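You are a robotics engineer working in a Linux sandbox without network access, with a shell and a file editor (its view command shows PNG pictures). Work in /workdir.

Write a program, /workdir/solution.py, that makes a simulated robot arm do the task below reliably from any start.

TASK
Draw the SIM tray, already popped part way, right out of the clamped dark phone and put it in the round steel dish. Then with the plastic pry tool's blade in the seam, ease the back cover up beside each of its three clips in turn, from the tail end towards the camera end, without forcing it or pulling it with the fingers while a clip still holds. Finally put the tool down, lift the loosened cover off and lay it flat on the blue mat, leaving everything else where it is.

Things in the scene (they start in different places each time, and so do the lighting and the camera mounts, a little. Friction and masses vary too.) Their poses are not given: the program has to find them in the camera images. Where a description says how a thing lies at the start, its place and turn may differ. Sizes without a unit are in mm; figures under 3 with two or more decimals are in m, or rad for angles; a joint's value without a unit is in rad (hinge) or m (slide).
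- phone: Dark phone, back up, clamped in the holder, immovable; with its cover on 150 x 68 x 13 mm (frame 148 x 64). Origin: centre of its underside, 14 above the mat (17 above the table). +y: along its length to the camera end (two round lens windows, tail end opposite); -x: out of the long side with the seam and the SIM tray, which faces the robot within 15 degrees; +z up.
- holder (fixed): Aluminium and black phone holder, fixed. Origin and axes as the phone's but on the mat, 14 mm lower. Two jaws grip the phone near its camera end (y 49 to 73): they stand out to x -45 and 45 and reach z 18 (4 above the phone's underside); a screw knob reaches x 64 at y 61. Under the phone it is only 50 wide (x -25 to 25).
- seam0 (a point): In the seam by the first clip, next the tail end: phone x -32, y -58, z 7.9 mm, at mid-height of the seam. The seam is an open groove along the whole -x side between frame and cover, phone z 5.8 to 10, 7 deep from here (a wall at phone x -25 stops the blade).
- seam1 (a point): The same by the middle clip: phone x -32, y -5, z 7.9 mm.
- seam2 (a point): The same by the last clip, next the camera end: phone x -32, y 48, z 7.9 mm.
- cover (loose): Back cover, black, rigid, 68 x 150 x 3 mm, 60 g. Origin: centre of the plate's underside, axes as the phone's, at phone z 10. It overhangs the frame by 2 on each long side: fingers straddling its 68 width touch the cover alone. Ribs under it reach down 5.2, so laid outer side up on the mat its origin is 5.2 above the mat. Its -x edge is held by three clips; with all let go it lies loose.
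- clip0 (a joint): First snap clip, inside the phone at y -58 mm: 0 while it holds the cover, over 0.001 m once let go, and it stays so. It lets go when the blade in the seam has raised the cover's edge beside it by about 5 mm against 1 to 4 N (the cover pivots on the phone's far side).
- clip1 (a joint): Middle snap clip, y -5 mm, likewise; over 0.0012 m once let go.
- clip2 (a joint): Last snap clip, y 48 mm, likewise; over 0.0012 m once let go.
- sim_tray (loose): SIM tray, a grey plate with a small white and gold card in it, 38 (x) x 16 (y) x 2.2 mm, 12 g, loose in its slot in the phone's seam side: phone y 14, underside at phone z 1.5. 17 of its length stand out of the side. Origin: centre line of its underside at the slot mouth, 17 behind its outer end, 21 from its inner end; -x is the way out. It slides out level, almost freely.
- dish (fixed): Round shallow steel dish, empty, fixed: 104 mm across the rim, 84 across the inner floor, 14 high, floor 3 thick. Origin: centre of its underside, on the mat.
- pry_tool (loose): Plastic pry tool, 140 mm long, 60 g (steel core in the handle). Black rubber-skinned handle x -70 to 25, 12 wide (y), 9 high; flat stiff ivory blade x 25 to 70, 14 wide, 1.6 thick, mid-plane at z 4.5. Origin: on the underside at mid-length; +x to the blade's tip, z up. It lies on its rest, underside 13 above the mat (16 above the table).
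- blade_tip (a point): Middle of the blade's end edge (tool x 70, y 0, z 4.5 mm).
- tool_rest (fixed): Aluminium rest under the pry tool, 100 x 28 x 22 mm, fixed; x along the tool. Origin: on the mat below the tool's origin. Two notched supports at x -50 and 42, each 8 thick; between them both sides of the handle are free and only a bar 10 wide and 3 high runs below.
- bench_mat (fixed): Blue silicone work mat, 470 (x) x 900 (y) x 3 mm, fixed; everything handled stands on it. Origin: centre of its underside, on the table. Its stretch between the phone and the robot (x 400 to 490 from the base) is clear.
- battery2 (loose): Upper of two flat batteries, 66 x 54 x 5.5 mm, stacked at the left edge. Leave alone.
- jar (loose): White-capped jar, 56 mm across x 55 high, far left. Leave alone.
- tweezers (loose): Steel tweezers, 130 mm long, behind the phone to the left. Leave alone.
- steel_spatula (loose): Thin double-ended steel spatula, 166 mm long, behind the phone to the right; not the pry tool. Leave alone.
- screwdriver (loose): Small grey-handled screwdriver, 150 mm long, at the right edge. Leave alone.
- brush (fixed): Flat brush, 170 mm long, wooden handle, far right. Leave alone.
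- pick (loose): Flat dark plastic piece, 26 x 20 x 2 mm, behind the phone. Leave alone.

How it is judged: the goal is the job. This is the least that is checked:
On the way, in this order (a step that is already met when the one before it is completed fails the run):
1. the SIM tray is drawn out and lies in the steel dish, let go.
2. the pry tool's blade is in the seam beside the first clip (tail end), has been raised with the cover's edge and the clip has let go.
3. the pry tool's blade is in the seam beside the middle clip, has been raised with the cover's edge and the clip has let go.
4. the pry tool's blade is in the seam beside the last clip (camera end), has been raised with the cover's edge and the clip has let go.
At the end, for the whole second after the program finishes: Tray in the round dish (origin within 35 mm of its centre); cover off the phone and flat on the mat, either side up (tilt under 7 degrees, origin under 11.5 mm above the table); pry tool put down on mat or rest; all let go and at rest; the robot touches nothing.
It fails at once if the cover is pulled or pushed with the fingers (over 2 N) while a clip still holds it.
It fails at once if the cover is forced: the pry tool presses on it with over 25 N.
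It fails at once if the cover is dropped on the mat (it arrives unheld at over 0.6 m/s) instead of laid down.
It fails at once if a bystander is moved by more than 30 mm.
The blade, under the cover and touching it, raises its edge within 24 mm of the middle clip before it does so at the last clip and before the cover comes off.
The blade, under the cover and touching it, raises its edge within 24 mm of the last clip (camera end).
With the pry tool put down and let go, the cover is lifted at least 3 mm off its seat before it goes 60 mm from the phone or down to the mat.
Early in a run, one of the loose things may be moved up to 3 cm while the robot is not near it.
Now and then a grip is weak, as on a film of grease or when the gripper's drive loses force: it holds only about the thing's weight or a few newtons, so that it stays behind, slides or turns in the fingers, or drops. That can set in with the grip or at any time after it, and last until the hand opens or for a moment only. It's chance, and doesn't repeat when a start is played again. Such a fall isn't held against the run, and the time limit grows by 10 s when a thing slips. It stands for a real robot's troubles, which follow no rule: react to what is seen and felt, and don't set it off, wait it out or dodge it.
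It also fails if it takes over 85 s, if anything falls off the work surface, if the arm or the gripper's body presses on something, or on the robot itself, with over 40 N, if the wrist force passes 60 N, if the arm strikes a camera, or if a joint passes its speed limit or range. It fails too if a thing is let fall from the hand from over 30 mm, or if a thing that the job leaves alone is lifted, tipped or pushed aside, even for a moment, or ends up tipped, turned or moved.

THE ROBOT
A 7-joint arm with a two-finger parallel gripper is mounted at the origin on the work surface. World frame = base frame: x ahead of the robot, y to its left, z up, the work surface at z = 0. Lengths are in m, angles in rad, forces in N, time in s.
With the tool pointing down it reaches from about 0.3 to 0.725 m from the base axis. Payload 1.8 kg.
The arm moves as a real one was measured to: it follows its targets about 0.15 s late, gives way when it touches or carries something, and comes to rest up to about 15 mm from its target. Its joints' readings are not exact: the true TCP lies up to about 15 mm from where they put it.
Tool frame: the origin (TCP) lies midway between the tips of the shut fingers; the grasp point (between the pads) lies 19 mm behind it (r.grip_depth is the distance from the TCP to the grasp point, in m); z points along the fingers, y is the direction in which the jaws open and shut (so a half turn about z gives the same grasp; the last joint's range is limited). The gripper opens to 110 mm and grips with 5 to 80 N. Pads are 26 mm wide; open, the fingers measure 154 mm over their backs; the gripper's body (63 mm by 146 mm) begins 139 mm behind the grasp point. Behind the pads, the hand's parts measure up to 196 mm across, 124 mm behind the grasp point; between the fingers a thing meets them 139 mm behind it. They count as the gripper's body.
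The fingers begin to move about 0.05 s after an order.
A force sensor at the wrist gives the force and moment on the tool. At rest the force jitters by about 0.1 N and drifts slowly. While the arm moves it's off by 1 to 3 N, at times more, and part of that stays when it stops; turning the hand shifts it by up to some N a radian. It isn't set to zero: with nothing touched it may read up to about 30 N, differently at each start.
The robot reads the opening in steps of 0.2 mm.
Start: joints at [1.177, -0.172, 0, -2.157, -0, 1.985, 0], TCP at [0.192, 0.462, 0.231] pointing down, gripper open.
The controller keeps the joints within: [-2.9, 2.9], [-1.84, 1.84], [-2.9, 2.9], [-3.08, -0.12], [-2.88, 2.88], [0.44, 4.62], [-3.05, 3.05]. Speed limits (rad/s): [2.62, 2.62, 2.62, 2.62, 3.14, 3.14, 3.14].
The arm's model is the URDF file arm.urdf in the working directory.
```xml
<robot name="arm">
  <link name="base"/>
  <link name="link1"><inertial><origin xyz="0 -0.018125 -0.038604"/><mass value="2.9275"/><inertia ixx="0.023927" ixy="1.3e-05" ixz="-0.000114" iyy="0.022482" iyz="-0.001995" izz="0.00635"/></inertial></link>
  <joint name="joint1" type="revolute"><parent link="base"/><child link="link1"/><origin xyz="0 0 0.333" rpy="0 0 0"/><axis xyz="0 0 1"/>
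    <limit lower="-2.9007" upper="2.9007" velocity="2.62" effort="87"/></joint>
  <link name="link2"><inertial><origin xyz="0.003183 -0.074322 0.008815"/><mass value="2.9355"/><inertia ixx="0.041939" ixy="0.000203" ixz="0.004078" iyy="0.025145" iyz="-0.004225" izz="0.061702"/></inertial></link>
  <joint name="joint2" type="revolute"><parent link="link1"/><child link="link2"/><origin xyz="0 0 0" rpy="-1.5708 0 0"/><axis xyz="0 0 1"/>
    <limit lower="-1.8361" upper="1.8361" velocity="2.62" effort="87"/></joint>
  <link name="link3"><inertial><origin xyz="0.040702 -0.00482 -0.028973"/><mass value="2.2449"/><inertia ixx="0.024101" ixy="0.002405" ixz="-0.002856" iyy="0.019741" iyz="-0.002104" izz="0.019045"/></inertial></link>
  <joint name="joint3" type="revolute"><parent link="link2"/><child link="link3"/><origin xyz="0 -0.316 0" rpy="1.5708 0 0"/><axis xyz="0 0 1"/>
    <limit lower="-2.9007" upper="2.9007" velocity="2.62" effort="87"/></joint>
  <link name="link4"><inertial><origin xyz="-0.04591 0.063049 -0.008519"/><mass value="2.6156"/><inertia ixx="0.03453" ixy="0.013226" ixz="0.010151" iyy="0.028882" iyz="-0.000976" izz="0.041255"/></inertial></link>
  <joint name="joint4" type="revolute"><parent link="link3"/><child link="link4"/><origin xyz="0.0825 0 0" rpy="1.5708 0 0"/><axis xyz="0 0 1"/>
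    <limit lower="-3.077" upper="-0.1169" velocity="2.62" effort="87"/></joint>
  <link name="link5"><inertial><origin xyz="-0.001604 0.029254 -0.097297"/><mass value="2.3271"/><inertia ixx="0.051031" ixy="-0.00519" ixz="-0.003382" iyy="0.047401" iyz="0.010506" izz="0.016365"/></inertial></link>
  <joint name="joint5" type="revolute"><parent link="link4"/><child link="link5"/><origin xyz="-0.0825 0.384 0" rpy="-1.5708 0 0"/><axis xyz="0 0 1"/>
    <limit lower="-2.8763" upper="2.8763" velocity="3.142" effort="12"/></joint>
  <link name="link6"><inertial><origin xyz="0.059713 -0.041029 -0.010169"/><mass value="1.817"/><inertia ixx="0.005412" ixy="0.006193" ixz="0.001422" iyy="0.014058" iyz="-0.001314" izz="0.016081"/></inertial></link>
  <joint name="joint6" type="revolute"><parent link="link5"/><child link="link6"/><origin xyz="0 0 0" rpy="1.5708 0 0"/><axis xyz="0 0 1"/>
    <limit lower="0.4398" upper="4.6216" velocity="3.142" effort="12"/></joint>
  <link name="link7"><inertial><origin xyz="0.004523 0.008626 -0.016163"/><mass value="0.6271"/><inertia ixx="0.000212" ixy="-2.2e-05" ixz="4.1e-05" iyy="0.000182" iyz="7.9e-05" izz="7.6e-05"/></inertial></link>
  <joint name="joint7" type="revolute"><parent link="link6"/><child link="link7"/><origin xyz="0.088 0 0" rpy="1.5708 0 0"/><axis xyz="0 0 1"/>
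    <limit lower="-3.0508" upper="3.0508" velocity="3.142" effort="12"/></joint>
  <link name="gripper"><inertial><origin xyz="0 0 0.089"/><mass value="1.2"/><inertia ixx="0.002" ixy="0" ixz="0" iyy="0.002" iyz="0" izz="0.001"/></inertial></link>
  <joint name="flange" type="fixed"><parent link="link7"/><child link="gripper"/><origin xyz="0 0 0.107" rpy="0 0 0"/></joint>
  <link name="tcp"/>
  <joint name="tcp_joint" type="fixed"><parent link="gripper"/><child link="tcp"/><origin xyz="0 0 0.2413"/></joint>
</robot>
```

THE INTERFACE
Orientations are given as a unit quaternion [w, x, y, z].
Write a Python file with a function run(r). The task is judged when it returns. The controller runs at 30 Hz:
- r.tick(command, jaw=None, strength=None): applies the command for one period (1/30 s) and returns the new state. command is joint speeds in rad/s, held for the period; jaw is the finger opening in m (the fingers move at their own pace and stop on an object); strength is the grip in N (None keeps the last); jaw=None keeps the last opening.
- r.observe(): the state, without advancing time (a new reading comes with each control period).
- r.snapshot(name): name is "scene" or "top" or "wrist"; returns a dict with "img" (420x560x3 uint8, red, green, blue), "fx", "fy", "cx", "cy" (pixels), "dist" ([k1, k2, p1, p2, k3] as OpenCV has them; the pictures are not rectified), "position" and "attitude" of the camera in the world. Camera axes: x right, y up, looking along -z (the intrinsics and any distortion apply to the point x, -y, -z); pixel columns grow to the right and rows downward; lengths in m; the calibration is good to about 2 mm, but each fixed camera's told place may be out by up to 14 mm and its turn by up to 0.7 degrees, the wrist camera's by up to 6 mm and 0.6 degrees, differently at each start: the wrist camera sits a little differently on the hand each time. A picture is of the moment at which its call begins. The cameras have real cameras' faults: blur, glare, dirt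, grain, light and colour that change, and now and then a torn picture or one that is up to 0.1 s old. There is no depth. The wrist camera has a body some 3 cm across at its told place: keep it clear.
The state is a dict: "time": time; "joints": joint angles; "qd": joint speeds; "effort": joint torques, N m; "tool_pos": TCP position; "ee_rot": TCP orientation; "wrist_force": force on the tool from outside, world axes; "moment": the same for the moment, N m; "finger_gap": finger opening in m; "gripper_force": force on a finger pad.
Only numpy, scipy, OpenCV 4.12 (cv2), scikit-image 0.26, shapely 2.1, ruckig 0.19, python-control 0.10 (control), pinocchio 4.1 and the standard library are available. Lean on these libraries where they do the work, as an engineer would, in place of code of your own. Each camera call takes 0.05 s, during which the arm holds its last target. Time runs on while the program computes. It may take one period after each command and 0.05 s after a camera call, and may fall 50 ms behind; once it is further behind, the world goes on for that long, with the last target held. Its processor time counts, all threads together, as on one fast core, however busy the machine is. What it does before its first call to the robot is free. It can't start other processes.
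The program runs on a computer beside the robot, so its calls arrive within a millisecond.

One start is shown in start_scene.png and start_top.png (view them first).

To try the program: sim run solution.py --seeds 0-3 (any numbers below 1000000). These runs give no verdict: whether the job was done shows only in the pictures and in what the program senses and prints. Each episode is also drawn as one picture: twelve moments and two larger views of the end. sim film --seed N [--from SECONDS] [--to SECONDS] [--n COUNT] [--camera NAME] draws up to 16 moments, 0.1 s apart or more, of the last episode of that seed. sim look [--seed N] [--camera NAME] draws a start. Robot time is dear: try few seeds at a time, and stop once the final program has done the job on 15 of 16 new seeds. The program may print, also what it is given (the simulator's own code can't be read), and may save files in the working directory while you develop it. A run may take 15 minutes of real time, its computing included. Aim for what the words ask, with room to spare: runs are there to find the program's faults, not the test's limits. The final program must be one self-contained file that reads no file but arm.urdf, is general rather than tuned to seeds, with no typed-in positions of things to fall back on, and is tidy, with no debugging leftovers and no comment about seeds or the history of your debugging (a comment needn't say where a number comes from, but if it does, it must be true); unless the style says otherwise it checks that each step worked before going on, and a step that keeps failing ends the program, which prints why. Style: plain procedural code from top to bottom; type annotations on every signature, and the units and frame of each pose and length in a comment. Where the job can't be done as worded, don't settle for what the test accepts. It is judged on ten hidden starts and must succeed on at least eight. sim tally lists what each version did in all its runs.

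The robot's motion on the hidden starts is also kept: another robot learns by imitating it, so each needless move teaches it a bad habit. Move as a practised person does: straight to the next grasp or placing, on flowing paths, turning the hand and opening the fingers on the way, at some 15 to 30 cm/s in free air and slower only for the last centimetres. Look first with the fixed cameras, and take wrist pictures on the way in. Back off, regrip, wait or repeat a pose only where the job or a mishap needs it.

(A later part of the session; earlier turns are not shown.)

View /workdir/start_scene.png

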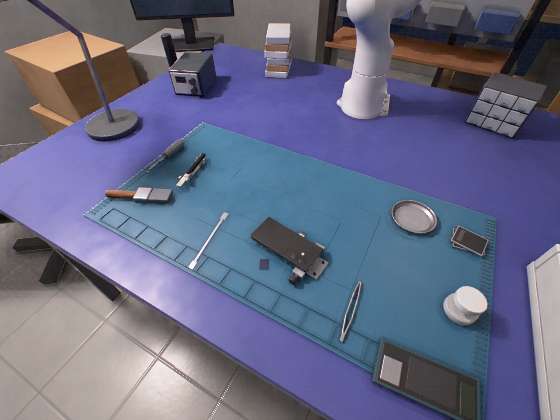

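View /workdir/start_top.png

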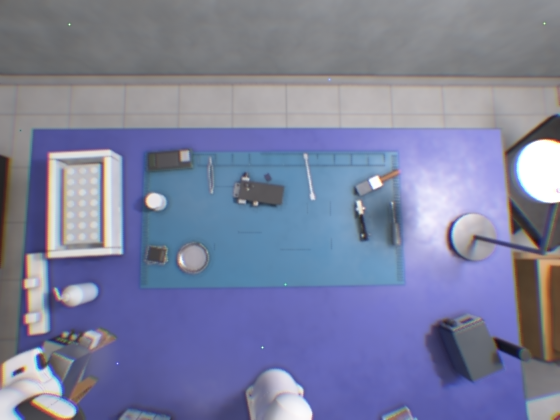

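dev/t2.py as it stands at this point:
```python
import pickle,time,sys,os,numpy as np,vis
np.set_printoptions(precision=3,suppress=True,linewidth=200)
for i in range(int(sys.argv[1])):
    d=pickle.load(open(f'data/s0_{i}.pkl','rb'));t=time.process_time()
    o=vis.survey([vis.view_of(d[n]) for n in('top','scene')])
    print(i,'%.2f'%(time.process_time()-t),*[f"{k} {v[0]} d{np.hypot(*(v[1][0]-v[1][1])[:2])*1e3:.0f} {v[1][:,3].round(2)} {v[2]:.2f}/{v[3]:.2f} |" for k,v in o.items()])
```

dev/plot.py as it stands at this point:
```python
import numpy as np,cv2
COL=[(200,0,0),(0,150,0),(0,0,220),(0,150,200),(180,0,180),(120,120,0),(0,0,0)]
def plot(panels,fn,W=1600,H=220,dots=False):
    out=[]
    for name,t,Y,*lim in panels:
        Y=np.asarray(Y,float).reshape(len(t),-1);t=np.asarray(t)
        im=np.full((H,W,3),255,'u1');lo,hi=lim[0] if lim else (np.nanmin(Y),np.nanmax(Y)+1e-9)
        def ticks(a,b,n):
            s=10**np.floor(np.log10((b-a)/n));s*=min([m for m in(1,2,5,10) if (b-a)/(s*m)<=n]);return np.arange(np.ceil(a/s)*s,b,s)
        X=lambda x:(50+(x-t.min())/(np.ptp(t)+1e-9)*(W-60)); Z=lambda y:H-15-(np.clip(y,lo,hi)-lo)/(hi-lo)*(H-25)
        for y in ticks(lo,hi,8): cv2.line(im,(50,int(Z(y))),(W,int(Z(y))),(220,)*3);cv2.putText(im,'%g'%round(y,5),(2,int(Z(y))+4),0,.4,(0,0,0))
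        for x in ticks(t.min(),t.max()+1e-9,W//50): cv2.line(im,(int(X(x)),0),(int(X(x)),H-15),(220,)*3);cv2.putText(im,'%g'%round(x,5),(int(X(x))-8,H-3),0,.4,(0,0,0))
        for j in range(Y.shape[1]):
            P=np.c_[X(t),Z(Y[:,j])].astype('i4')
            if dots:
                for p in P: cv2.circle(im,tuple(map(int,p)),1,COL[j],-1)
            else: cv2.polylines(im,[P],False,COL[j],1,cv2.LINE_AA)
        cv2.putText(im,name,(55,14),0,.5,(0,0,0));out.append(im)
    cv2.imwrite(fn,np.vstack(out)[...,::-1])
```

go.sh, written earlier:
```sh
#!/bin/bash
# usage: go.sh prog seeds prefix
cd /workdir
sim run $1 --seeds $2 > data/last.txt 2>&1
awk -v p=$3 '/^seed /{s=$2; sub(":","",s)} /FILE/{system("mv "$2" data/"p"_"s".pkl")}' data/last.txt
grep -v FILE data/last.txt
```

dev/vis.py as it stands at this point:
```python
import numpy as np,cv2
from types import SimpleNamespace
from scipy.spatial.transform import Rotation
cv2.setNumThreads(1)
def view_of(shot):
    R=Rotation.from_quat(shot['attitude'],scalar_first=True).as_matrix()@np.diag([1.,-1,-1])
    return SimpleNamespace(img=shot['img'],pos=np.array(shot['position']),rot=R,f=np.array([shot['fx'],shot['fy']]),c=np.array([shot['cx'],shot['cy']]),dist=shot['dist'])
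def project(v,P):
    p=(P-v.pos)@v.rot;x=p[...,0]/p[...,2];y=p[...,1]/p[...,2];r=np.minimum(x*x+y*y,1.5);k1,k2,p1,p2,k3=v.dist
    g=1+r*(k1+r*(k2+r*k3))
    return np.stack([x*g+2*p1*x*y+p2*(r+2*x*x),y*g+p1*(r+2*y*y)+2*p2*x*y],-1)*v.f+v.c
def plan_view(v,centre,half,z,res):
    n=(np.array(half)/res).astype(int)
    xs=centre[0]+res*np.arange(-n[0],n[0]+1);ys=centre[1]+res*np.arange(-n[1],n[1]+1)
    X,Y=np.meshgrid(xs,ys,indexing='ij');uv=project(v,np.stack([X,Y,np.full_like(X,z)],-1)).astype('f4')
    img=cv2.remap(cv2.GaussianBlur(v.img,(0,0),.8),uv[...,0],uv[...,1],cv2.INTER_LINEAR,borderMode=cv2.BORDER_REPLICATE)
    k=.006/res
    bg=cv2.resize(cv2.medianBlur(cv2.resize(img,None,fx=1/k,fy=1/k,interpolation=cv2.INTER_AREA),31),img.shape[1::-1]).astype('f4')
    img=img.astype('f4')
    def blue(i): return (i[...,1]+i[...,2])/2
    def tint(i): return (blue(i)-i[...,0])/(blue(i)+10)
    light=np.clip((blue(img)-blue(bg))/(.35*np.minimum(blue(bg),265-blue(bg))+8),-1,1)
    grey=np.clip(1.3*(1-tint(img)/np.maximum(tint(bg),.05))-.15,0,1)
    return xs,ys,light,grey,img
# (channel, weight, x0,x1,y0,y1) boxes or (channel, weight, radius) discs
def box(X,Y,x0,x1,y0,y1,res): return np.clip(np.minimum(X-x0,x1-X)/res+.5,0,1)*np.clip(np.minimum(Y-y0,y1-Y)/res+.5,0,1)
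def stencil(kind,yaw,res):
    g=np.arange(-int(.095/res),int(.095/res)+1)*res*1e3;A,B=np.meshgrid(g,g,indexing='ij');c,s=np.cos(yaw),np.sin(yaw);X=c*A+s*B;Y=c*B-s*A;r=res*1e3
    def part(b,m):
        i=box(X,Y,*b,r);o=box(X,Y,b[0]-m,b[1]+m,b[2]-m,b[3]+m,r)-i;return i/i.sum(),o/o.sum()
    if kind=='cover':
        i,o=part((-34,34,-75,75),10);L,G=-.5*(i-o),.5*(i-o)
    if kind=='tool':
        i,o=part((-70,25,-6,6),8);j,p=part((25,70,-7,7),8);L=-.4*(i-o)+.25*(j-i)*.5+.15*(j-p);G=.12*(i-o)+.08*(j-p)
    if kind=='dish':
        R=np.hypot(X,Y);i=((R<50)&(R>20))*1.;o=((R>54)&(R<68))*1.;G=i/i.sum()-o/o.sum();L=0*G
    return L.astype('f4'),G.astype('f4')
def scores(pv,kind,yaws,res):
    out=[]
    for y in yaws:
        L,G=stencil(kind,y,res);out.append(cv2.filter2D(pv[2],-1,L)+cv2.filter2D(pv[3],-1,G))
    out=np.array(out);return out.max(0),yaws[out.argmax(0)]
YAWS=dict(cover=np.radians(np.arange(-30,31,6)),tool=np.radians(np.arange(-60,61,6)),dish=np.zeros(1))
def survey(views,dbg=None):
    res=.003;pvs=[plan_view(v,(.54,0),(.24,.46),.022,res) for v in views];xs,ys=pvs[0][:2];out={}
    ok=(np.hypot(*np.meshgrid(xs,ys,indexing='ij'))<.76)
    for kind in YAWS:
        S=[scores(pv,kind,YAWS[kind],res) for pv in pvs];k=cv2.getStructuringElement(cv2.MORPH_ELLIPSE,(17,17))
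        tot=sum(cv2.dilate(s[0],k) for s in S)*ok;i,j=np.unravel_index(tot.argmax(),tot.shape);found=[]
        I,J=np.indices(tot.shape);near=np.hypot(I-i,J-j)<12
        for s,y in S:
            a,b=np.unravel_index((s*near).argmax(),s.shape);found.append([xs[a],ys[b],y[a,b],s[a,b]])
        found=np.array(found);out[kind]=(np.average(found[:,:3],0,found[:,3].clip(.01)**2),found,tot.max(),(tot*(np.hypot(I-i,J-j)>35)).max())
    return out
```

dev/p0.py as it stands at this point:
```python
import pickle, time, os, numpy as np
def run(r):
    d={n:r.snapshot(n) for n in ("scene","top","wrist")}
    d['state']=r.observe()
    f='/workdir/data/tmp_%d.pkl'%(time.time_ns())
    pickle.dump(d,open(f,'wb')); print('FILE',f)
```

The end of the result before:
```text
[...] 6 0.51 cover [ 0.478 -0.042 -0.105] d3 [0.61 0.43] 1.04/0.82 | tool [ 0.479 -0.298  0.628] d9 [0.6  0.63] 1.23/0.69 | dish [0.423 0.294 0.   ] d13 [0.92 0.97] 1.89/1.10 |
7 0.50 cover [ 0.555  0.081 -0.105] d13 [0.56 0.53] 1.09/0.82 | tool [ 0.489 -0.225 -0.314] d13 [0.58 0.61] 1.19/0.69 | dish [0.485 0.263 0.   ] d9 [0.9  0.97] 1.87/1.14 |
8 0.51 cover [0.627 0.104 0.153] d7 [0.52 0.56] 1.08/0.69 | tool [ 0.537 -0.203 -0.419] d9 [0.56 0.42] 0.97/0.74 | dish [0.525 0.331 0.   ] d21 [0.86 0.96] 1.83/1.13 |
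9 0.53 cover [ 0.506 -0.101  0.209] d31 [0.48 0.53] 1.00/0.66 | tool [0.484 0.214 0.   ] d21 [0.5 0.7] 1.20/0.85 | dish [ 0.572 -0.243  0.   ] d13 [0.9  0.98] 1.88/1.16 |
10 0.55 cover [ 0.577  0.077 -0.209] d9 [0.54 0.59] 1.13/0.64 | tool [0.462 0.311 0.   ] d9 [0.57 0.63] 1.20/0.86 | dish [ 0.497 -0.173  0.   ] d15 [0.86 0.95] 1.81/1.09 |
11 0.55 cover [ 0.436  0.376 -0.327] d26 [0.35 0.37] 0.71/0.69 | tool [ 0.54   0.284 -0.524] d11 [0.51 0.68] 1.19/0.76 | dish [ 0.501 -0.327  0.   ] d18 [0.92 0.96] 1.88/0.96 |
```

```bash
cd /workdir; python - <<'E'
s=open('dev/vis.py').read()
s=s.replace("i,o=part((-34,34,-75,75),10);L,G=-.5*(i-o),.5*(i-o)","i,o=part((-34,34,-75,75),12);o=o*(Y<45);o/=o.sum();j,_=part((-25,25,75,93),1);L,G=-.1*(i-o)+.15*(j-i),.8*(i-o)")
s=s.replace("res=.003;","res=.004;").replace("(17,17)","(13,13)").replace("<12\n","<9\n").replace(">35",">26").replace("-30,31,6","-24,25,8").replace("-60,61,6","-56,57,8")
open('dev/vis.py','w').write(s)
E
python dev/t2.py 12
cat > dev/p2.py <<'E'
import sys,pickle,time,numpy as np
sys.path.insert(0,'/workdir/dev')
exec(open('/workdir/dev/ctl.py').read());exec(open('/workdir/dev/vis.py').read())
P.update(fc=.9,v0=.006,lam=3,ki=2,kp=.4)
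def run(r):
    pics=[]
    o=survey([view_of(r.snapshot(n)) for n in('top','scene')]);a=start(r)
    def snap(n): s=r.observe();pics.append((n,r.snapshot('wrist'),s))
    def at(k,x,y,z,dy=0):
        p=o[k][0];c,s=np.cos(p[2]),np.sin(p[2]);return np.array([p[0]+c*x-s*y,p[1]+s*x+c*y,z,p[2]+dy])
    def touch():
        wait(a,.2);f0=a.s['wrist_force'].copy();g=a.goal.copy();g[2]-=.04;a.free=False;stroke(a,g,3.);t=a.s['time']
        while a.s['wrist_force'][2]-f0[2]<3 and a.s['time']<t+3: tick(a)
        print('touch',(a.s['tool_pos']*1e3).round(1));a.goal=ref(a,a.s['time']);a.strokes=[];a.free=True
    snap('start');a.jaw=.11
    move(a,at('cover',-.05,.014,.10),2.4,.2);snap('cover');a.jaw=.04
    move(a,at('cover',-.05,.014,.06),.8,.2);snap('cover')
    a.jaw=0;move(a,at('cover',-.1,-.03,.05),.8,.2);snap('cover')
    move(a,at('cover',-.1,-.03,.025),.6);touch();snap('cover')
    move(a,at('cover',-.1,-.03,.08),.6);a.jaw=.04
    move(a,at('tool',-.015,0,.09),1.6,.2);snap('tool')
    move(a,at('tool',-.015,0,.05),.8,.2);snap('tool');a.jaw=0
    move(a,at('tool',-.015,-.05*np.sign(a.goal[1]),.05),.6);move(a,np.r_[a.goal[:2],.025,a.goal[3]],.6);touch();snap('tool')
    move(a,np.r_[a.goal[:2],.08,a.goal[3]],.6);a.jaw=.016
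    move(a,at('dish',0,0,.07),2.2,.2);snap('dish')
    f='/workdir/data/tmp_%d.pkl'%(time.time_ns())
    pickle.dump((a.log,pics,o),open(f,'wb')); print('FILE',f)
E
dev/go.sh dev/p2.py 1-6 p2
```

```text
0 0.36 cover [ 0.497 -0.13  -0.279] d32 [0.88 0.71] 1.59/1.18 | tool [ 0.548  0.218 -0.279] d28 [0.59 0.66] 1.25/0.76 | dish [ 0.547 -0.312  0.   ] d16 [0.86 0.97] 1.83/1.14 |
1 0.23 cover [0.679 0.075 0.279] d31 [0.81 0.9 ] 1.71/0.77 | tool [ 0.56  -0.195  0.14 ] d23 [0.54 0.66] 1.20/0.65 | dish [0.559 0.208 0.   ] d31 [0.76 0.94] 1.69/1.03 |
2 0.22 cover [ 0.573  0.08  -0.14 ] d18 [0.85 0.76] 1.61/0.83 | tool [0.573 0.292 0.279] d12 [0.54 0.64] 1.17/0.65 | dish [ 0.472 -0.283  0.   ] d24 [0.89 0.96] 1.84/1.14 |
3 0.22 cover [0.566 0.053 0.   ] d13 [0.87 0.79] 1.65/0.91 | tool [ 0.506  0.225 -0.057] d9 [0.53 0.63] 1.16/0.75 | dish [ 0.413 -0.259  0.   ] d29 [0.89 0.97] 1.86/1.14 |
4 0.23 cover [ 0.537  0.049 -0.195] d11 [0.86 0.7 ] 1.56/0.83 | tool [ 0.432 -0.349  0.419] d16 [0.64 0.7 ] 1.34/0.59 | dish [0.448 0.264 0.   ] d8 [0.9  0.97] 1.87/1.09 |
5 0.23 cover [ 0.656  0.016 -0.14 ] d8 [0.77 0.79] 1.56/0.85 | tool [ 0.438 -0.342  0.488] d20 [0.61 0.6 ] 1.20/0.72 | dish [0.529 0.299 0.   ] d11 [0.82 0.98] 1.80/1.00 |
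6 0.22 cover [ 0.479 -0.04  -0.053] d8 [0.92 0.71] 1.63/1.00 | tool [ 0.483 -0.298  0.698] d13 [0.58 0.63] 1.21/0.67 | dish [0.422 0.294 0.   ] d13 [0.91 0.98] 1.89/1.11 |
7 0.23 cover [ 0.557  0.079 -0.14 ] d11 [0.9  0.75] 1.65/1.07 | tool [ 0.488 -0.224 -0.279] d11 [0.56 0.62] 1.18/0.69 | dish [0.484 0.263 0.   ] d12 [0.9  0.98] 1.88/1.15 |
8 0.22 cover [0.628 0.104 0.14 ] d8 [0.82 0.84] 1.66/0.83 | tool [ 0.536 -0.203 -0.419] d13 [0.55 0.4 ] 0.95/0.70 | dish [0.523 0.33  0.   ] d20 [0.87 0.95] 1.82/1.13 |
9 0.24 cover [ 0.511 -0.099  0.14 ] d25 [0.85 0.67] 1.51/0.85 | tool [0.484 0.215 0.   ] d25 [0.49 0.67] 1.16/0.83 | dish [ 0.573 -0.244  0.   ] d14 [0.9  0.98] 1.88/1.17 |
10 0.24 cover [ 0.578  0.076 -0.14 ] d9 [0.84 0.87] 1.71/0.78 | tool [0.464 0.312 0.   ] d8 [0.56 0.62] 1.18/0.84 | dish [ 0.496 -0.173  0.   ] d14 [0.86 0.95] 1.82/1.10 |
11 0.24 cover [ 0.448 -0.087 -0.14 ] d36 [0.56 0.6 ] 1.16/0.81 | tool [ 0.54   0.283 -0.559] d14 [0.5  0.66] 1.16/0.74 | dish [ 0.5   -0.328  0.   ] d16 [0.93 0.97] 1.90/0.97 |
seed 1: ran (18.82 s, 0.2 s of it while the program computed)
  peaks (forces smoothed over 0.04 s; joint_speed as a share of its limit): {'wrist_N': 8.02, 'joint_speed': 0.35}
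  printed:
    touch [591.5  18.3   6.4]
    touch [ 538.6 -147.2    6.2]
seed 2: ran (18.81 s, 0.19 s of it while the program computed)
  peaks (forces smoothed over 0.04 s; joint_speed as a share of its limit): {'wrist_N': 9.25, 'joint_speed': 0.33}
  printed:
    touch [470.2  63.8   5.5]
    touch [572.6 239.9   6.7]
seed 3: ran (18.8 s, 0.18 s of it while the program computed)
  peaks (forces smoothed over 0.04 s; joint_speed as a share of its limit): {'wrist_N': 9.33, 'joint_speed': 0.35}
  printed:
    touch [466.1  23.3   5.5]
    touch [488.7 175.3   6. ]
seed 4: ran (18.81 s, 0.19 s of it while the program computed)
  peaks (forces smoothed over 0.04 s; joint_speed as a share of its limit): {'wrist_N': 9.97, 'joint_speed': 0.54}
  printed:
    touch [433.1  38.9   5.3]
    touch [ 398.2 -308.9    5.9]
seed 5: ran (18.77 s, 0.18 s of it while the program computed)
  peaks (forces smoothed over 0.04 s; joint_speed as a share of its limit): {'wrist_N': 8.68, 'joint_speed': 0.5}
  printed:
    touch [5.53e+02 2.00e-01 6.20e+00]
    touch [ 401.5 -304.5    5.9]
seed 6: ran (18.8 s, 0.18 s of it while the program computed)
  peaks (forces smoothed over 0.04 s; joint_speed as a share of its limit): {'wrist_N': 11.65, 'joint_speed': 0.54}
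  printed:
    touch [377.8 -67.5   5.3]
    touch [ 439.2 -269.2    6. ]
seed 1 drawn, picture: /workdir/pics/film_21_1.png
seed 2 drawn, picture: /workdir/pics/film_21_2.png
seed 3 drawn, picture: /workdir/pics/film_21_3.png
seed 4 drawn, picture: /workdir/pics/film_21_4.png
seed 5 drawn, picture: /workdir/pics/film_21_5.png
seed 6 drawn, picture: /workdir/pics/film_21_6.png
6 run
```

```bash
cd /workdir; cat > dev/a5.py <<'E'
import pickle,sys,numpy as np,pinocchio as pin,cv2
from plot import plot
np.set_printoptions(precision=2,suppress=True,linewidth=200)
M=pin.buildModelFromUrdf('arm.urdf');D=M.createData();P=[];ims=[]
for sd in range(1,7):
    log,pics,o=pickle.load(open(f'data/p2_{sd}.pkl','rb'))
    S=[l[2] for l in log];t=np.array([s['time'] for s in S]);q=np.array([s['joints'] for s in S]);v=np.gradient(q,t,axis=0);a=np.gradient(v,t,axis=0)
    res=np.array([s['effort']-pin.rnea(M,D,q[k],v[k],a[k]) for k,s in enumerate(S)])-a*np.array([.15,.2,.15,.12,.05,.05,.05])
    print(sd,[(np.median(res[(v[:,j]<-.004)&(v[:,j]>-.2),j]).round(2).item(),np.median(res[(v[:,j]>.004)&(v[:,j]<.2),j]).round(2).item()) for j in range(7)])
    if sd<4:
        P+=[('err',t,[(l[2]['tool_pos']-l[0][:3])*1e3 for l in log],(-5,5)),('F',t,[s['wrist_force']-S[0]['wrist_force'] for s in S],(-5,8))]
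    ims.append(np.hstack([pics[k][1]['img'] for k in(2,4,6)]))
plot(P,'pics/a.png');cv2.imwrite('pics/b.png',np.vstack(ims)[...,::-1])
E
python dev/a5.py 2>/dev/null
```

View /workdir/pics/a.png

View /workdir/pics/b.png

```text
1 [(-0.97, 1.23), (-2.66, 0.72), (-0.7, 1.07), (-0.05, 1.45), (nan, nan), (-0.88, 0.81), (-0.36, 0.38)]
2 [(-0.87, 1.28), (-2.53, 0.63), (-0.73, 1.05), (-0.02, 1.48), (nan, nan), (-0.85, 0.85), (-0.38, 0.4)]
3 [(-0.9, 1.22), (-2.46, 0.6), (-0.65, 1.13), (-0.05, 1.45), (nan, nan), (-0.84, 0.85), (-0.38, 0.39)]
4 [(-0.91, 0.86), (-2.41, 0.6), (-0.42, 1.03), (-0.07, 1.48), (nan, nan), (-0.83, 0.83), (-0.38, 0.38)]
5 [(-0.98, 0.86), (-2.51, 0.69), (-0.36, 1.08), (-0.05, 1.49), (nan, nan), (-0.85, 0.83), (-0.38, 0.39)]
6 [(-1.02, 0.88), (-2.42, 0.59), (-0.44, 1.01), (-0.1, 1.47), (nan, nan), (-0.81, 0.82), (-0.36, 0.38)]
```

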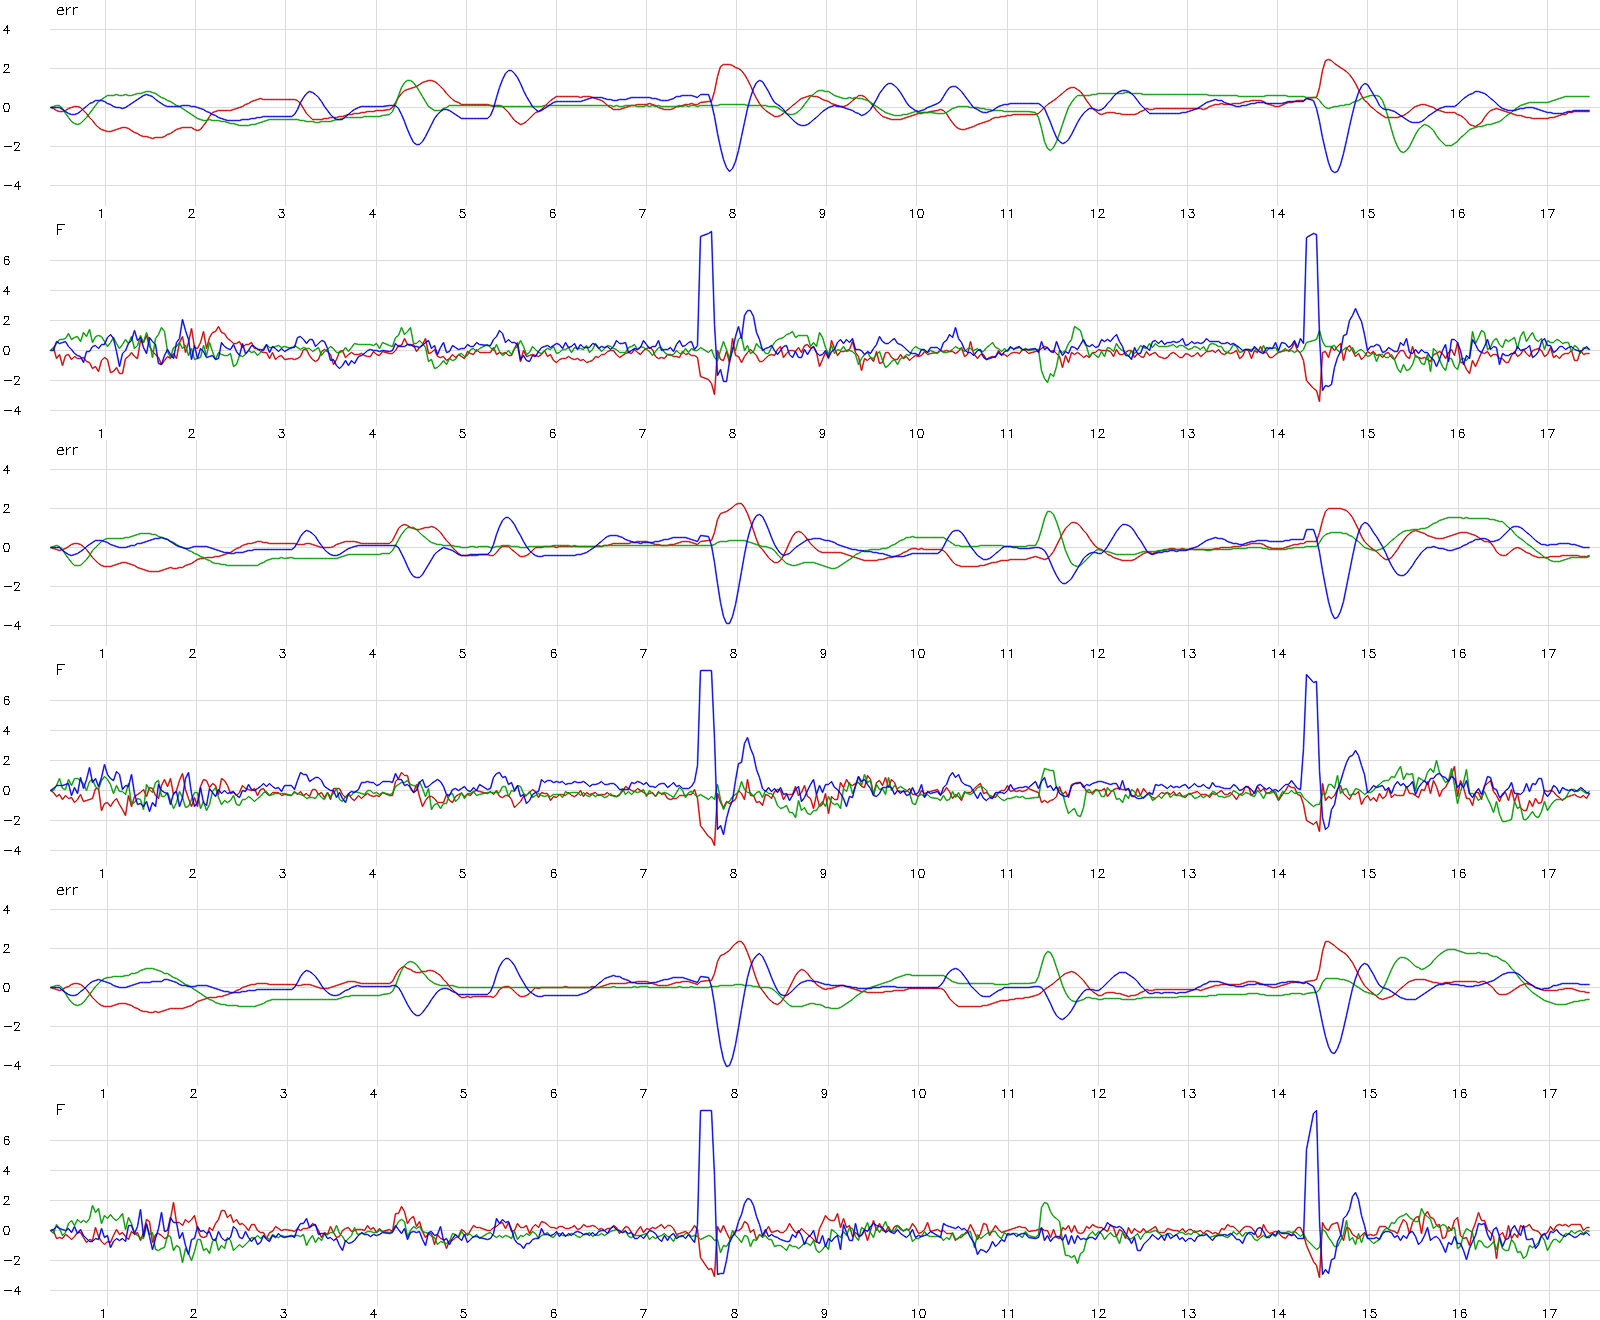

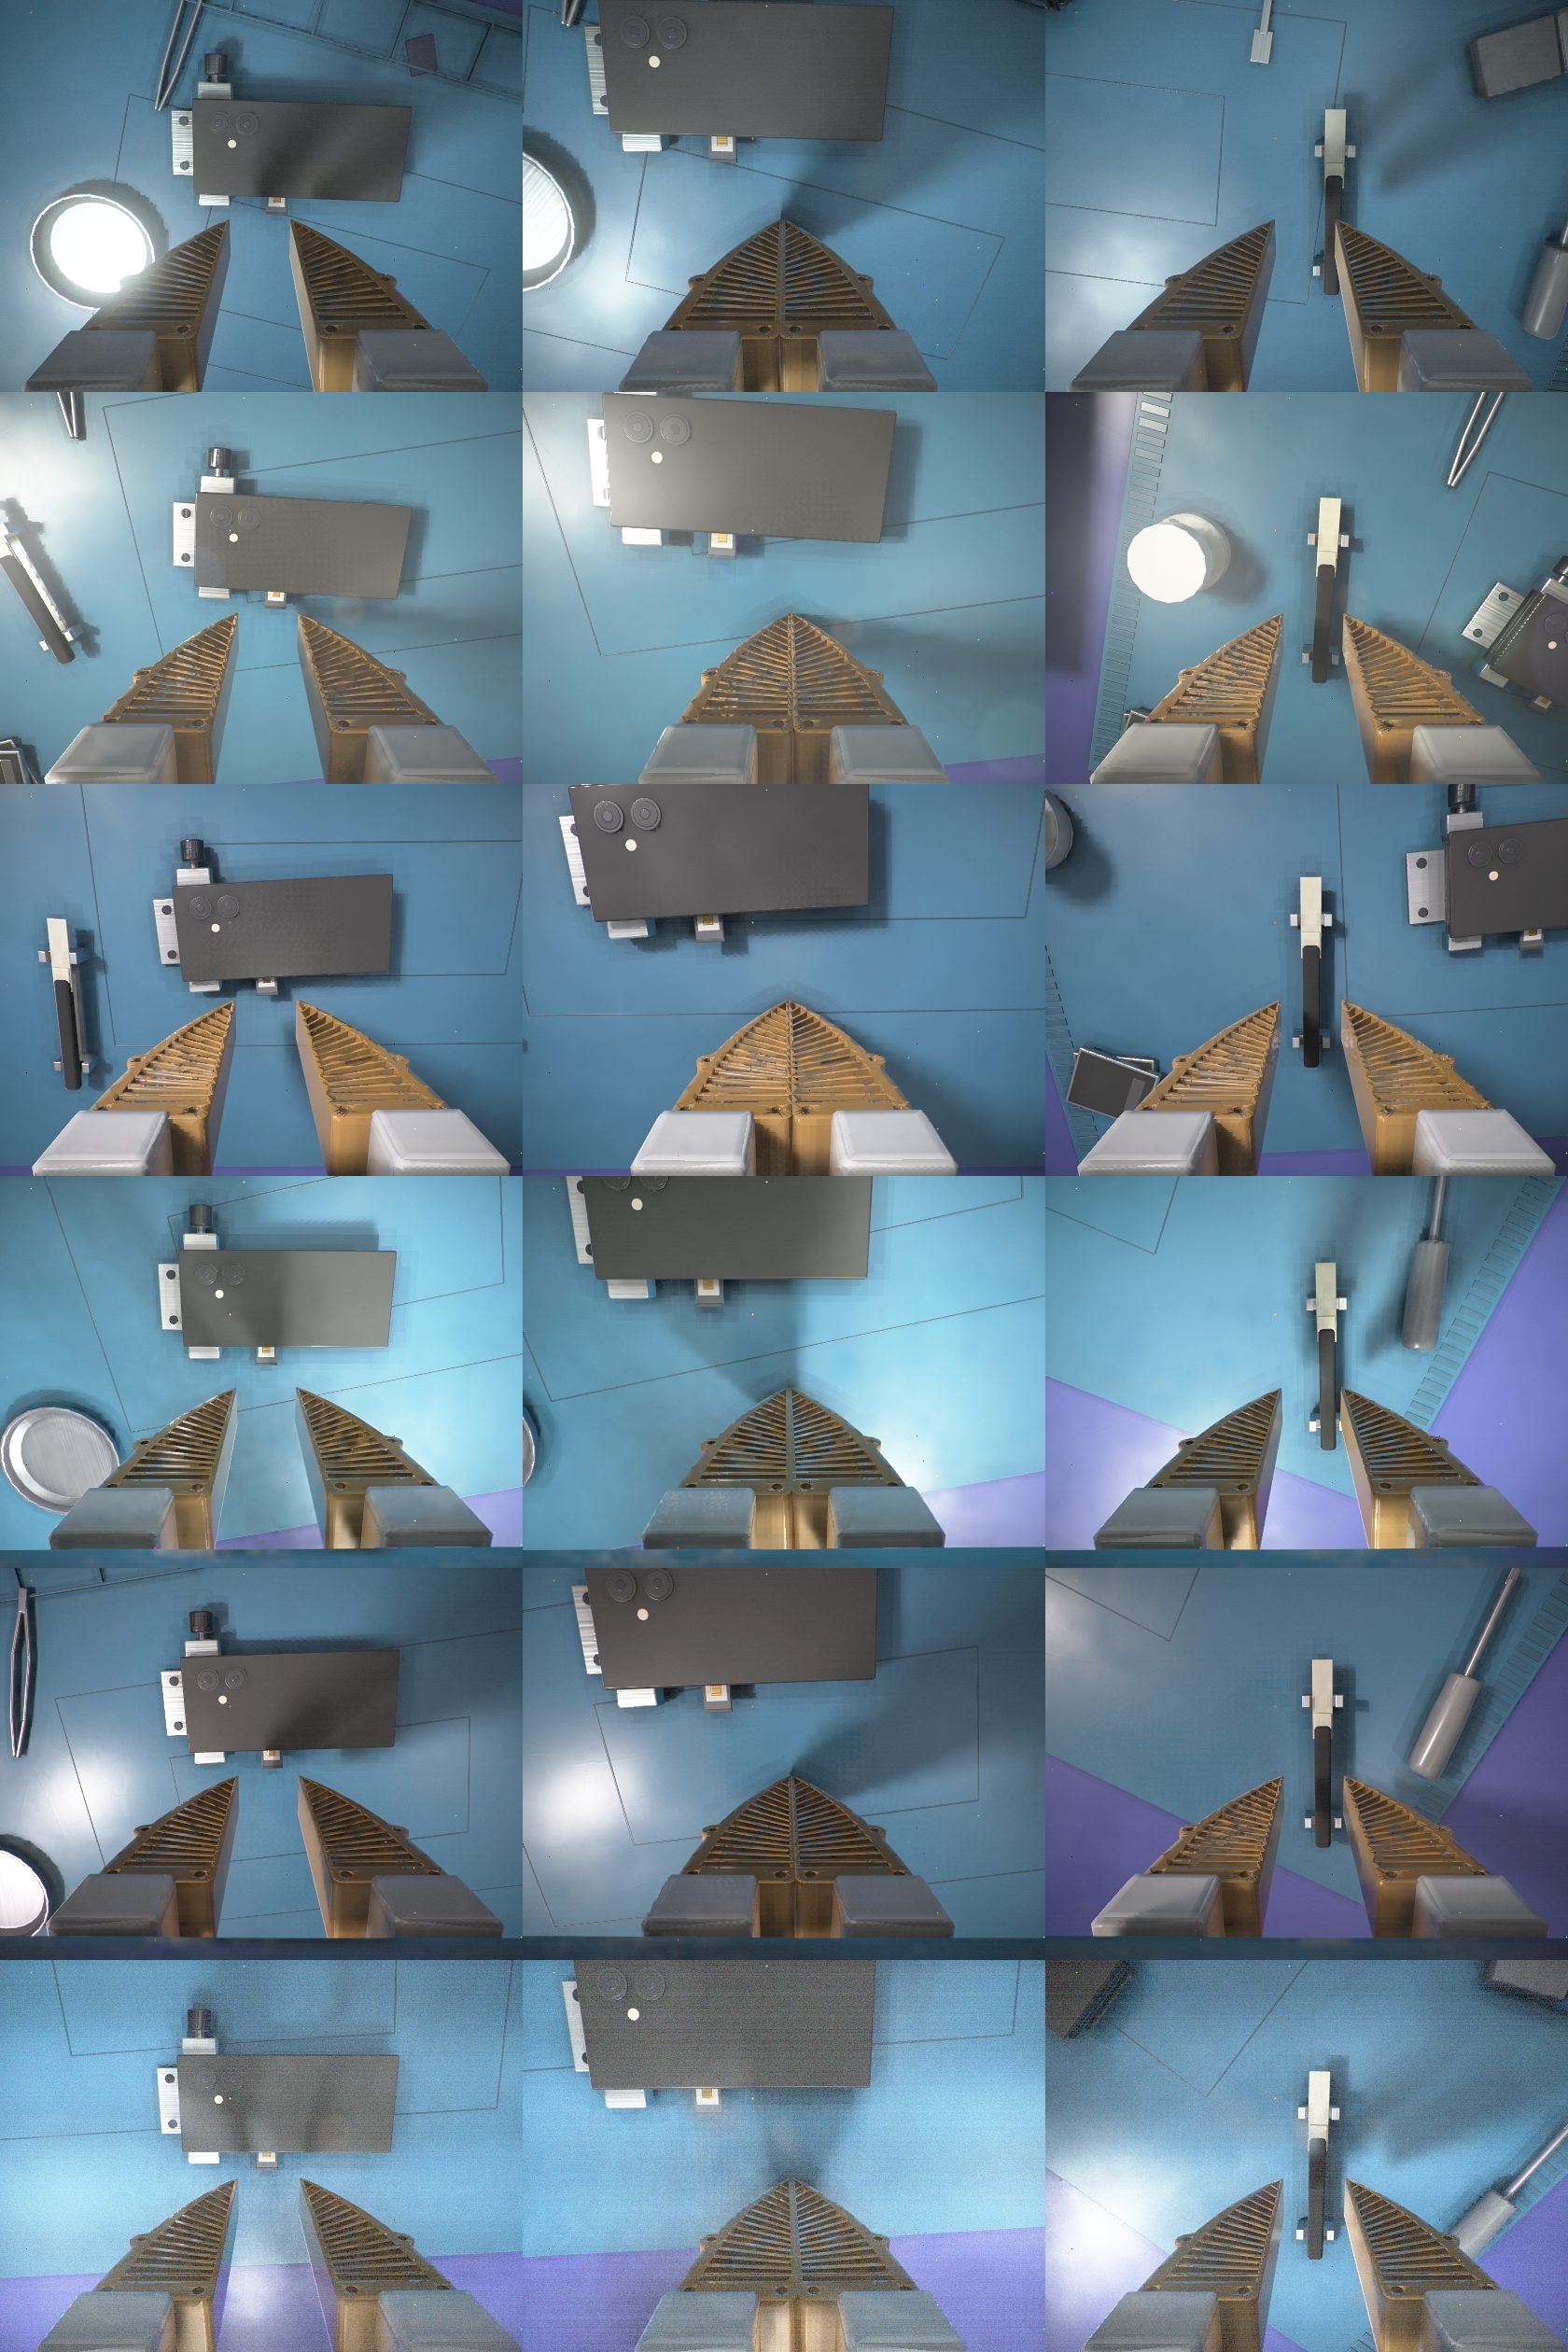

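```bash
cd /workdir; python - <<'E'
import pickle,cv2,numpy as np
log,pics,o=pickle.load(open('data/p2_2.pkl','rb'))
z=lambda k,a,b,c,d,s:cv2.resize(pics[k][1]['img'][a:b,c:d],None,fx=s,fy=s,interpolation=cv2.INTER_CUBIC)
A=z(2,190,420,130,450,4);B=z(6,100,330,260,340,4)
cv2.imwrite('pics/a.png',np.hstack([A,B])[...,::-1])
ims=[pickle.load(open(f'data/s0_{i}.pkl','rb'))['wrist']['img'][200:] for i in range(12)]
cv2.imwrite('pics/b.png',np.vstack([np.hstack(ims[i:i+3]) for i in range(0,12,3)])[...,::-1])
print([pickle.load(open(f'data/s0_{i}.pkl','rb'))['state']['finger_gap'] for i in range(12)]);print([p[2]['finger_gap'] for p in pics])
E
```

View /workdir/pics/a.png

View /workdir/pics/b.png

```text
[0.11051699999999999, 0.11051699999999999, 0.11051699999999999, 0.11051699999999999, 0.11051699999999999, 0.11051699999999999, 0.11051699999999999, 0.11051699999999999, 0.11051699999999999, 0.11051699999999999, 0.11051699999999999, 0.11051699999999999]
[0.11051699999999999, 0.109956, 0.040018, 0.000374, 0.000374, 0.040018, 0.040018, 0.000374, 0.016082]
```

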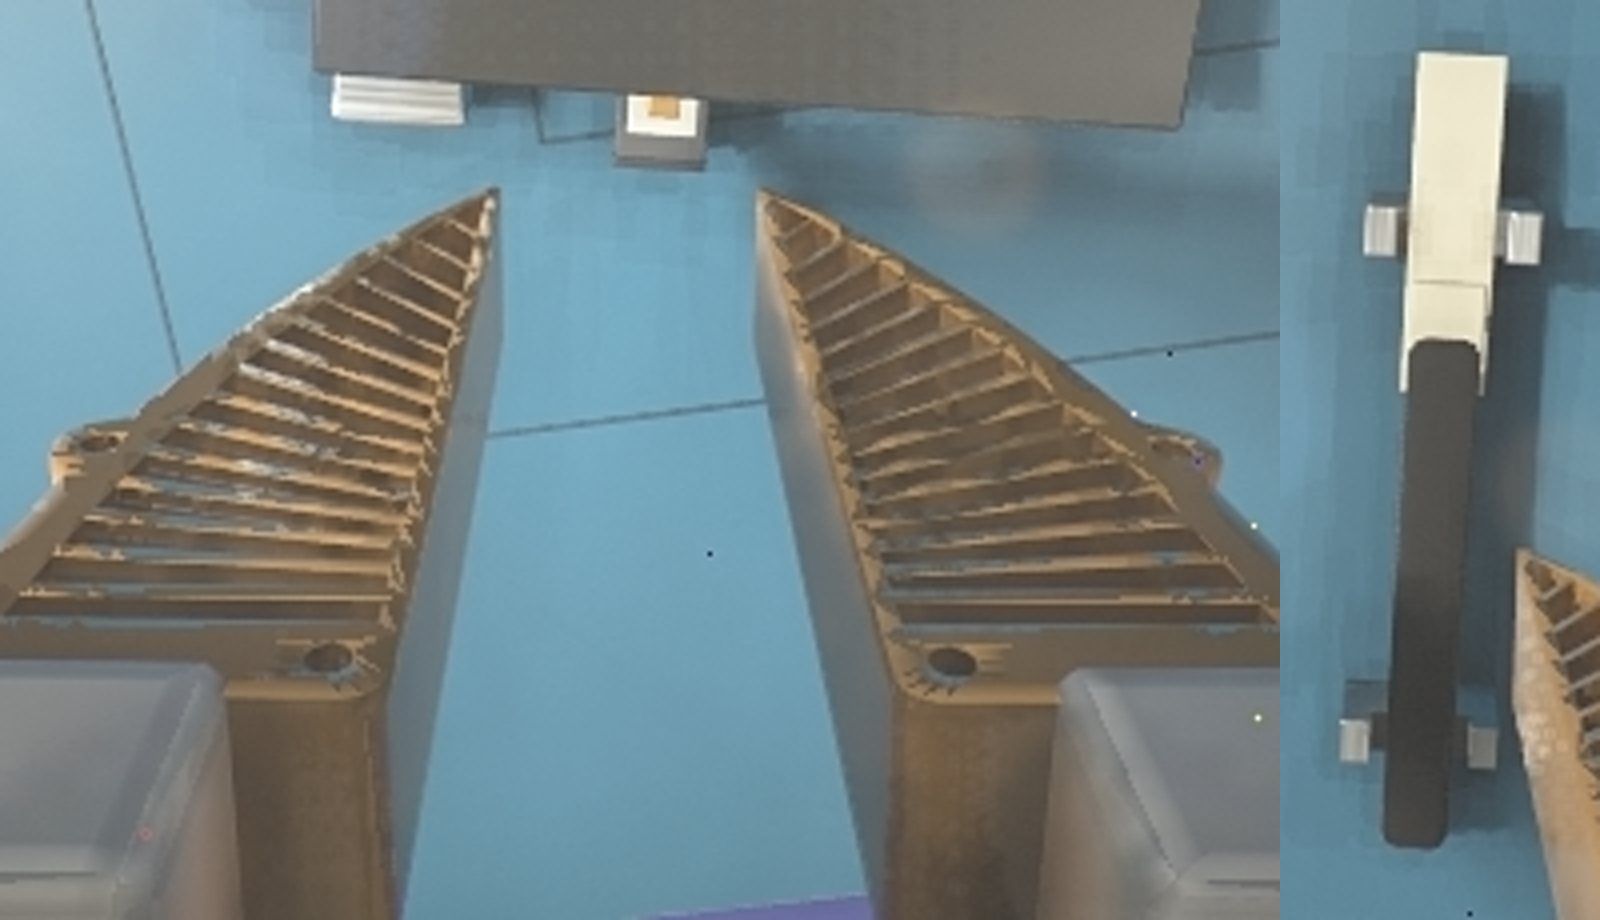

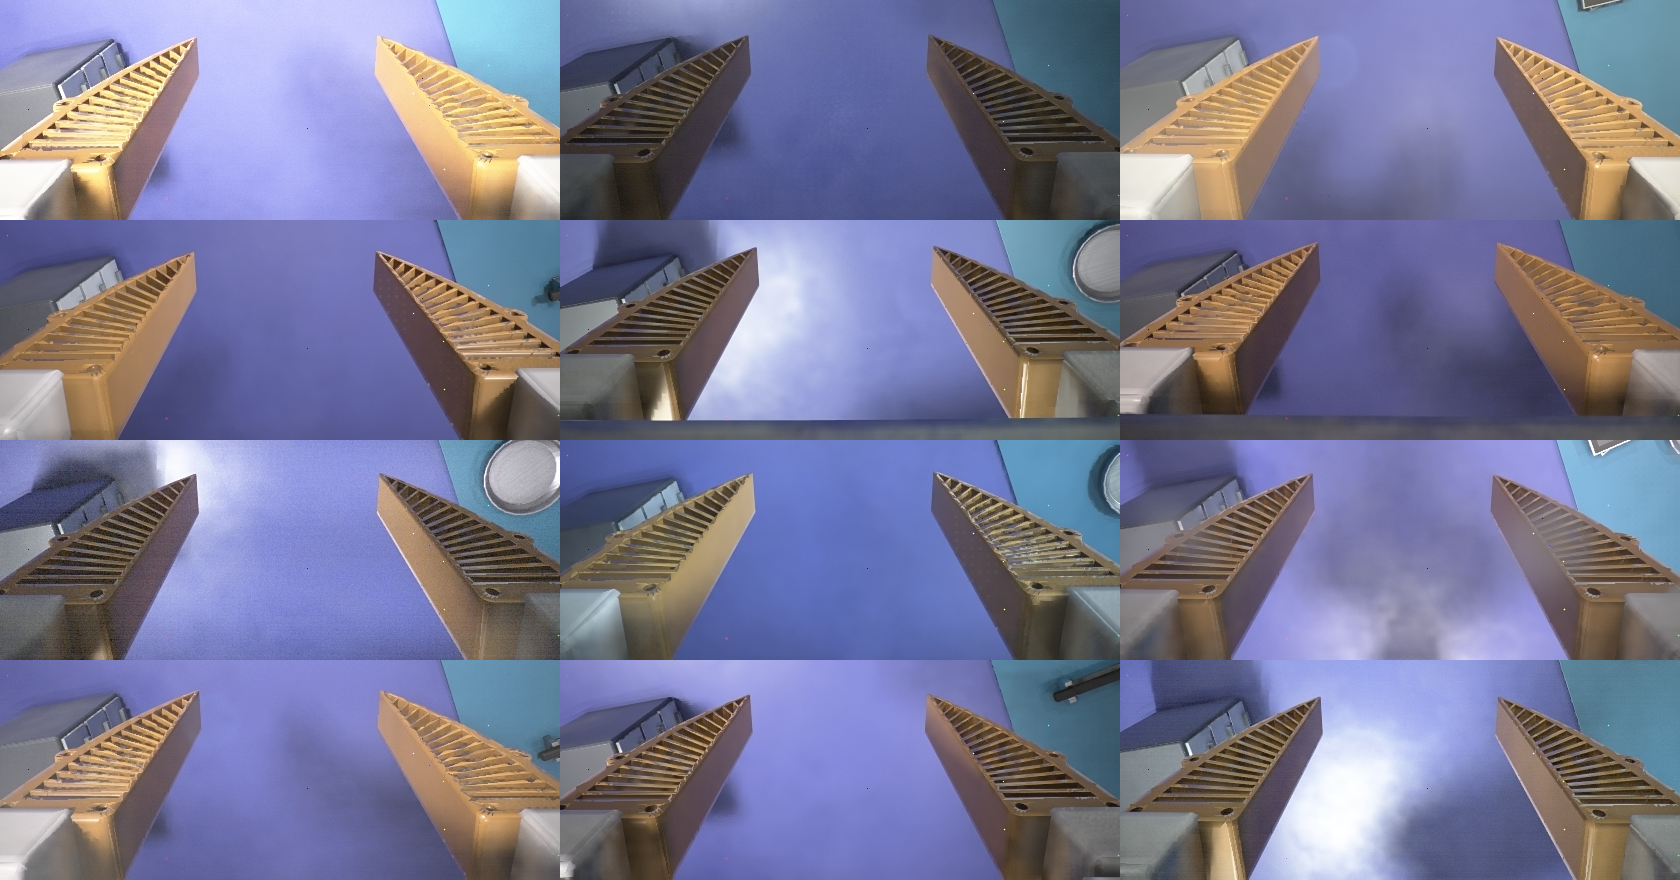

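```bash
cd /workdir; cat >> dev/vis.py <<'E'
def pieces_of(lines,step=.008):
    out=[]
    for a,b in np.array(lines,float)*1e-3:
        n=max(1,round(np.linalg.norm(b-a)/step));p=np.linspace(a,b,n+1);out+=list(zip(p[:-1],p[1:]))
    return np.array(out)
def apply(T,P): return P@T[:3,:3].T+T[:3,3]
def find_edges(v,ends,reach):
    uv=project(v,ends);d=uv[:,1]-uv[:,0];n=np.c_[d[:,1],-d[:,0]]/np.linalg.norm(d,axis=1)[:,None]
    off=np.arange(-reach-2,reach+2.1,.5);along=np.linspace(.06,.94,9)
    g=(uv[:,0,None,None]+d[:,None,None]*along[:,None]+n[:,None,None]*off[:,None,None]).astype('f4')
    inside=((g>1)&(g<np.array(v.img.shape[1::-1])-2)).all((1,2,3))
    g=g.reshape(-1,len(along),2)
    prof=cv2.remap(v.img,g[...,0],g[...,1],cv2.INTER_LINEAR).mean(1).reshape(len(uv),-1,3)
    warm=(prof[...,0]-prof[...,2])/(prof[...,0]+prof[...,2]+20)
    grad=np.linalg.norm(prof[:,5:-3]+prof[:,6:-2]-prof[:,3:-5]-prof[:,2:-6],axis=2)/2
    gate=.2+np.clip((warm[:,8:]-warm[:,:-8])/.12,0,1);off=off[4:-4]
    peak=np.zeros_like(grad);peak[:,1:-1]=(grad[:,1:-1]>=grad[:,2:])&(grad[:,1:-1]>=grad[:,:-2])
    sc=peak*np.sqrt(grad)*gate*np.exp(-.3*(off/reach)**2);k=sc.argmax(1).clip(1,len(off)-2);i=np.arange(len(k))
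    a,b,c=grad[i,k-1],grad[i,k],grad[i,k+1]
    o=off[k]+.25*np.clip((c-a)/np.maximum(2*b-a-c,1e-6),-1,1)
    return project(v,ends.mean(1))+n*o[:,None],n,inside*(sc[i,k]>0)*np.clip((b-5)/15,0,1)
def moved(T,x):
    D=np.eye(4);D[:3,:3]=Rotation.from_rotvec(x[3:]).as_matrix();D[:3,3]=x[:3];return T@D
def fit_outline(v,pieces,T,sigma,reaches=(8,4,2)):
    x=np.zeros(6);mid=pieces.mean(1);sigma=np.array(sigma)
    for reach in reaches:
        pts,n,w0=find_edges(v,apply(moved(T,x),pieces),reach)
        res=lambda x:((project(v,apply(moved(T,x),mid))-pts)*n).sum(1)
        e=res(x);J=np.array([(res(x+d)-e)/1e-5 for d in np.eye(6)*1e-5]).T;dx=np.zeros(6)
        for sc in np.geomspace(reach/2,.35,6):
            w=w0/(1+((e+J@dx)/sc)**2)**2/.3**2
            dx=-np.linalg.solve(J.T@(J*w[:,None])+np.diag(sigma**-2.),J.T@(w*e)+x/sigma**2)
        x=x+dx;e=e+J@dx
    v.dbg=(pts,e,w0,n)
    return moved(T,x),np.mean((w0>.2)&(abs(e)<.7)),x
def pose4(p,yaw):
    T=np.eye(4);T[:3,:3]=Rotation.from_euler('z',yaw).as_matrix();T[:3,3]=p;return T
def hand_of(s):
    T=np.eye(4);T[:3,:3]=Rotation.from_quat(s['ee_rot'],scalar_first=True).as_matrix();T[:3,3]=s['tool_pos'];return T
def draw(v,T,pieces,s=3):
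    im=cv2.resize(v.img,None,fx=s,fy=s,interpolation=cv2.INTER_CUBIC);f=lambda p:tuple(((p+.5)*s-.5).round().astype(int).tolist())
    for a,b in project(v,apply(T,pieces)): cv2.line(im,f(a),f(b),(255,255,0),1)
    for p,e,w,_ in zip(*v.dbg): cv2.circle(im,f(p),2,(0,255,0) if w>.2 and abs(e)<.7 else (255,0,0),-1)
    return im
E
cat > dev/t3.py <<'E'
import pickle,numpy as np,cv2
from vis import *
np.set_printoptions(precision=2,suppress=True,linewidth=200)
d=pickle.load(open('data/s0_2.pkl','rb'));v=view_of(d['wrist']);H=hand_of(d['state'])
def back(uv,x):
    p=cv2.undistortPoints(np.array([[uv]],float),np.array([[v.f[0],0,v.c[0]],[0,v.f[1],v.c[1]],[0,0,1]]),v.dist)[0,0]
    r=H[:3,:3].T@v.rot@np.r_[p,1];o=H[:3,:3].T@(v.pos-H[:3,3]);return (o+r*(x-o[0])/r[0])*1e3
for uv,x in [((198,237),13),((200,274),-13),((150,255),13),((110,277),13),((80,295),13),((118,410),-13),((377,238),13),((375,274),-13),((430,258),13),((500,297),13),((452,410),-13)]: print(uv,back(uv,x*1e-3))
cv2.imwrite('pics/a.png',cv2.resize(v.img[220:],None,fx=3,fy=3,interpolation=cv2.INTER_CUBIC)[...,::-1])
E
python dev/t3.py
```

```text
(198, 237) [ 13.   -49.58 -16.36]
(200, 274) [-13.   -51.29  -9.85]
(150, 255) [ 13.   -67.78 -44.81]
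(110, 277) [ 13.   -76.49 -71.21]
(80, 295) [ 13.   -80.97 -88.1 ]
(118, 410) [ -13.    -55.77 -119.1 ]
(377, 238) [ 13.    52.89 -18.28]
(375, 274) [-13.    55.39  -9.99]
(430, 258) [ 13.    71.74 -49.04]
(500, 297) [ 13.    83.75 -89.93]
(452, 410) [ -13.     55.18 -119.14]
```

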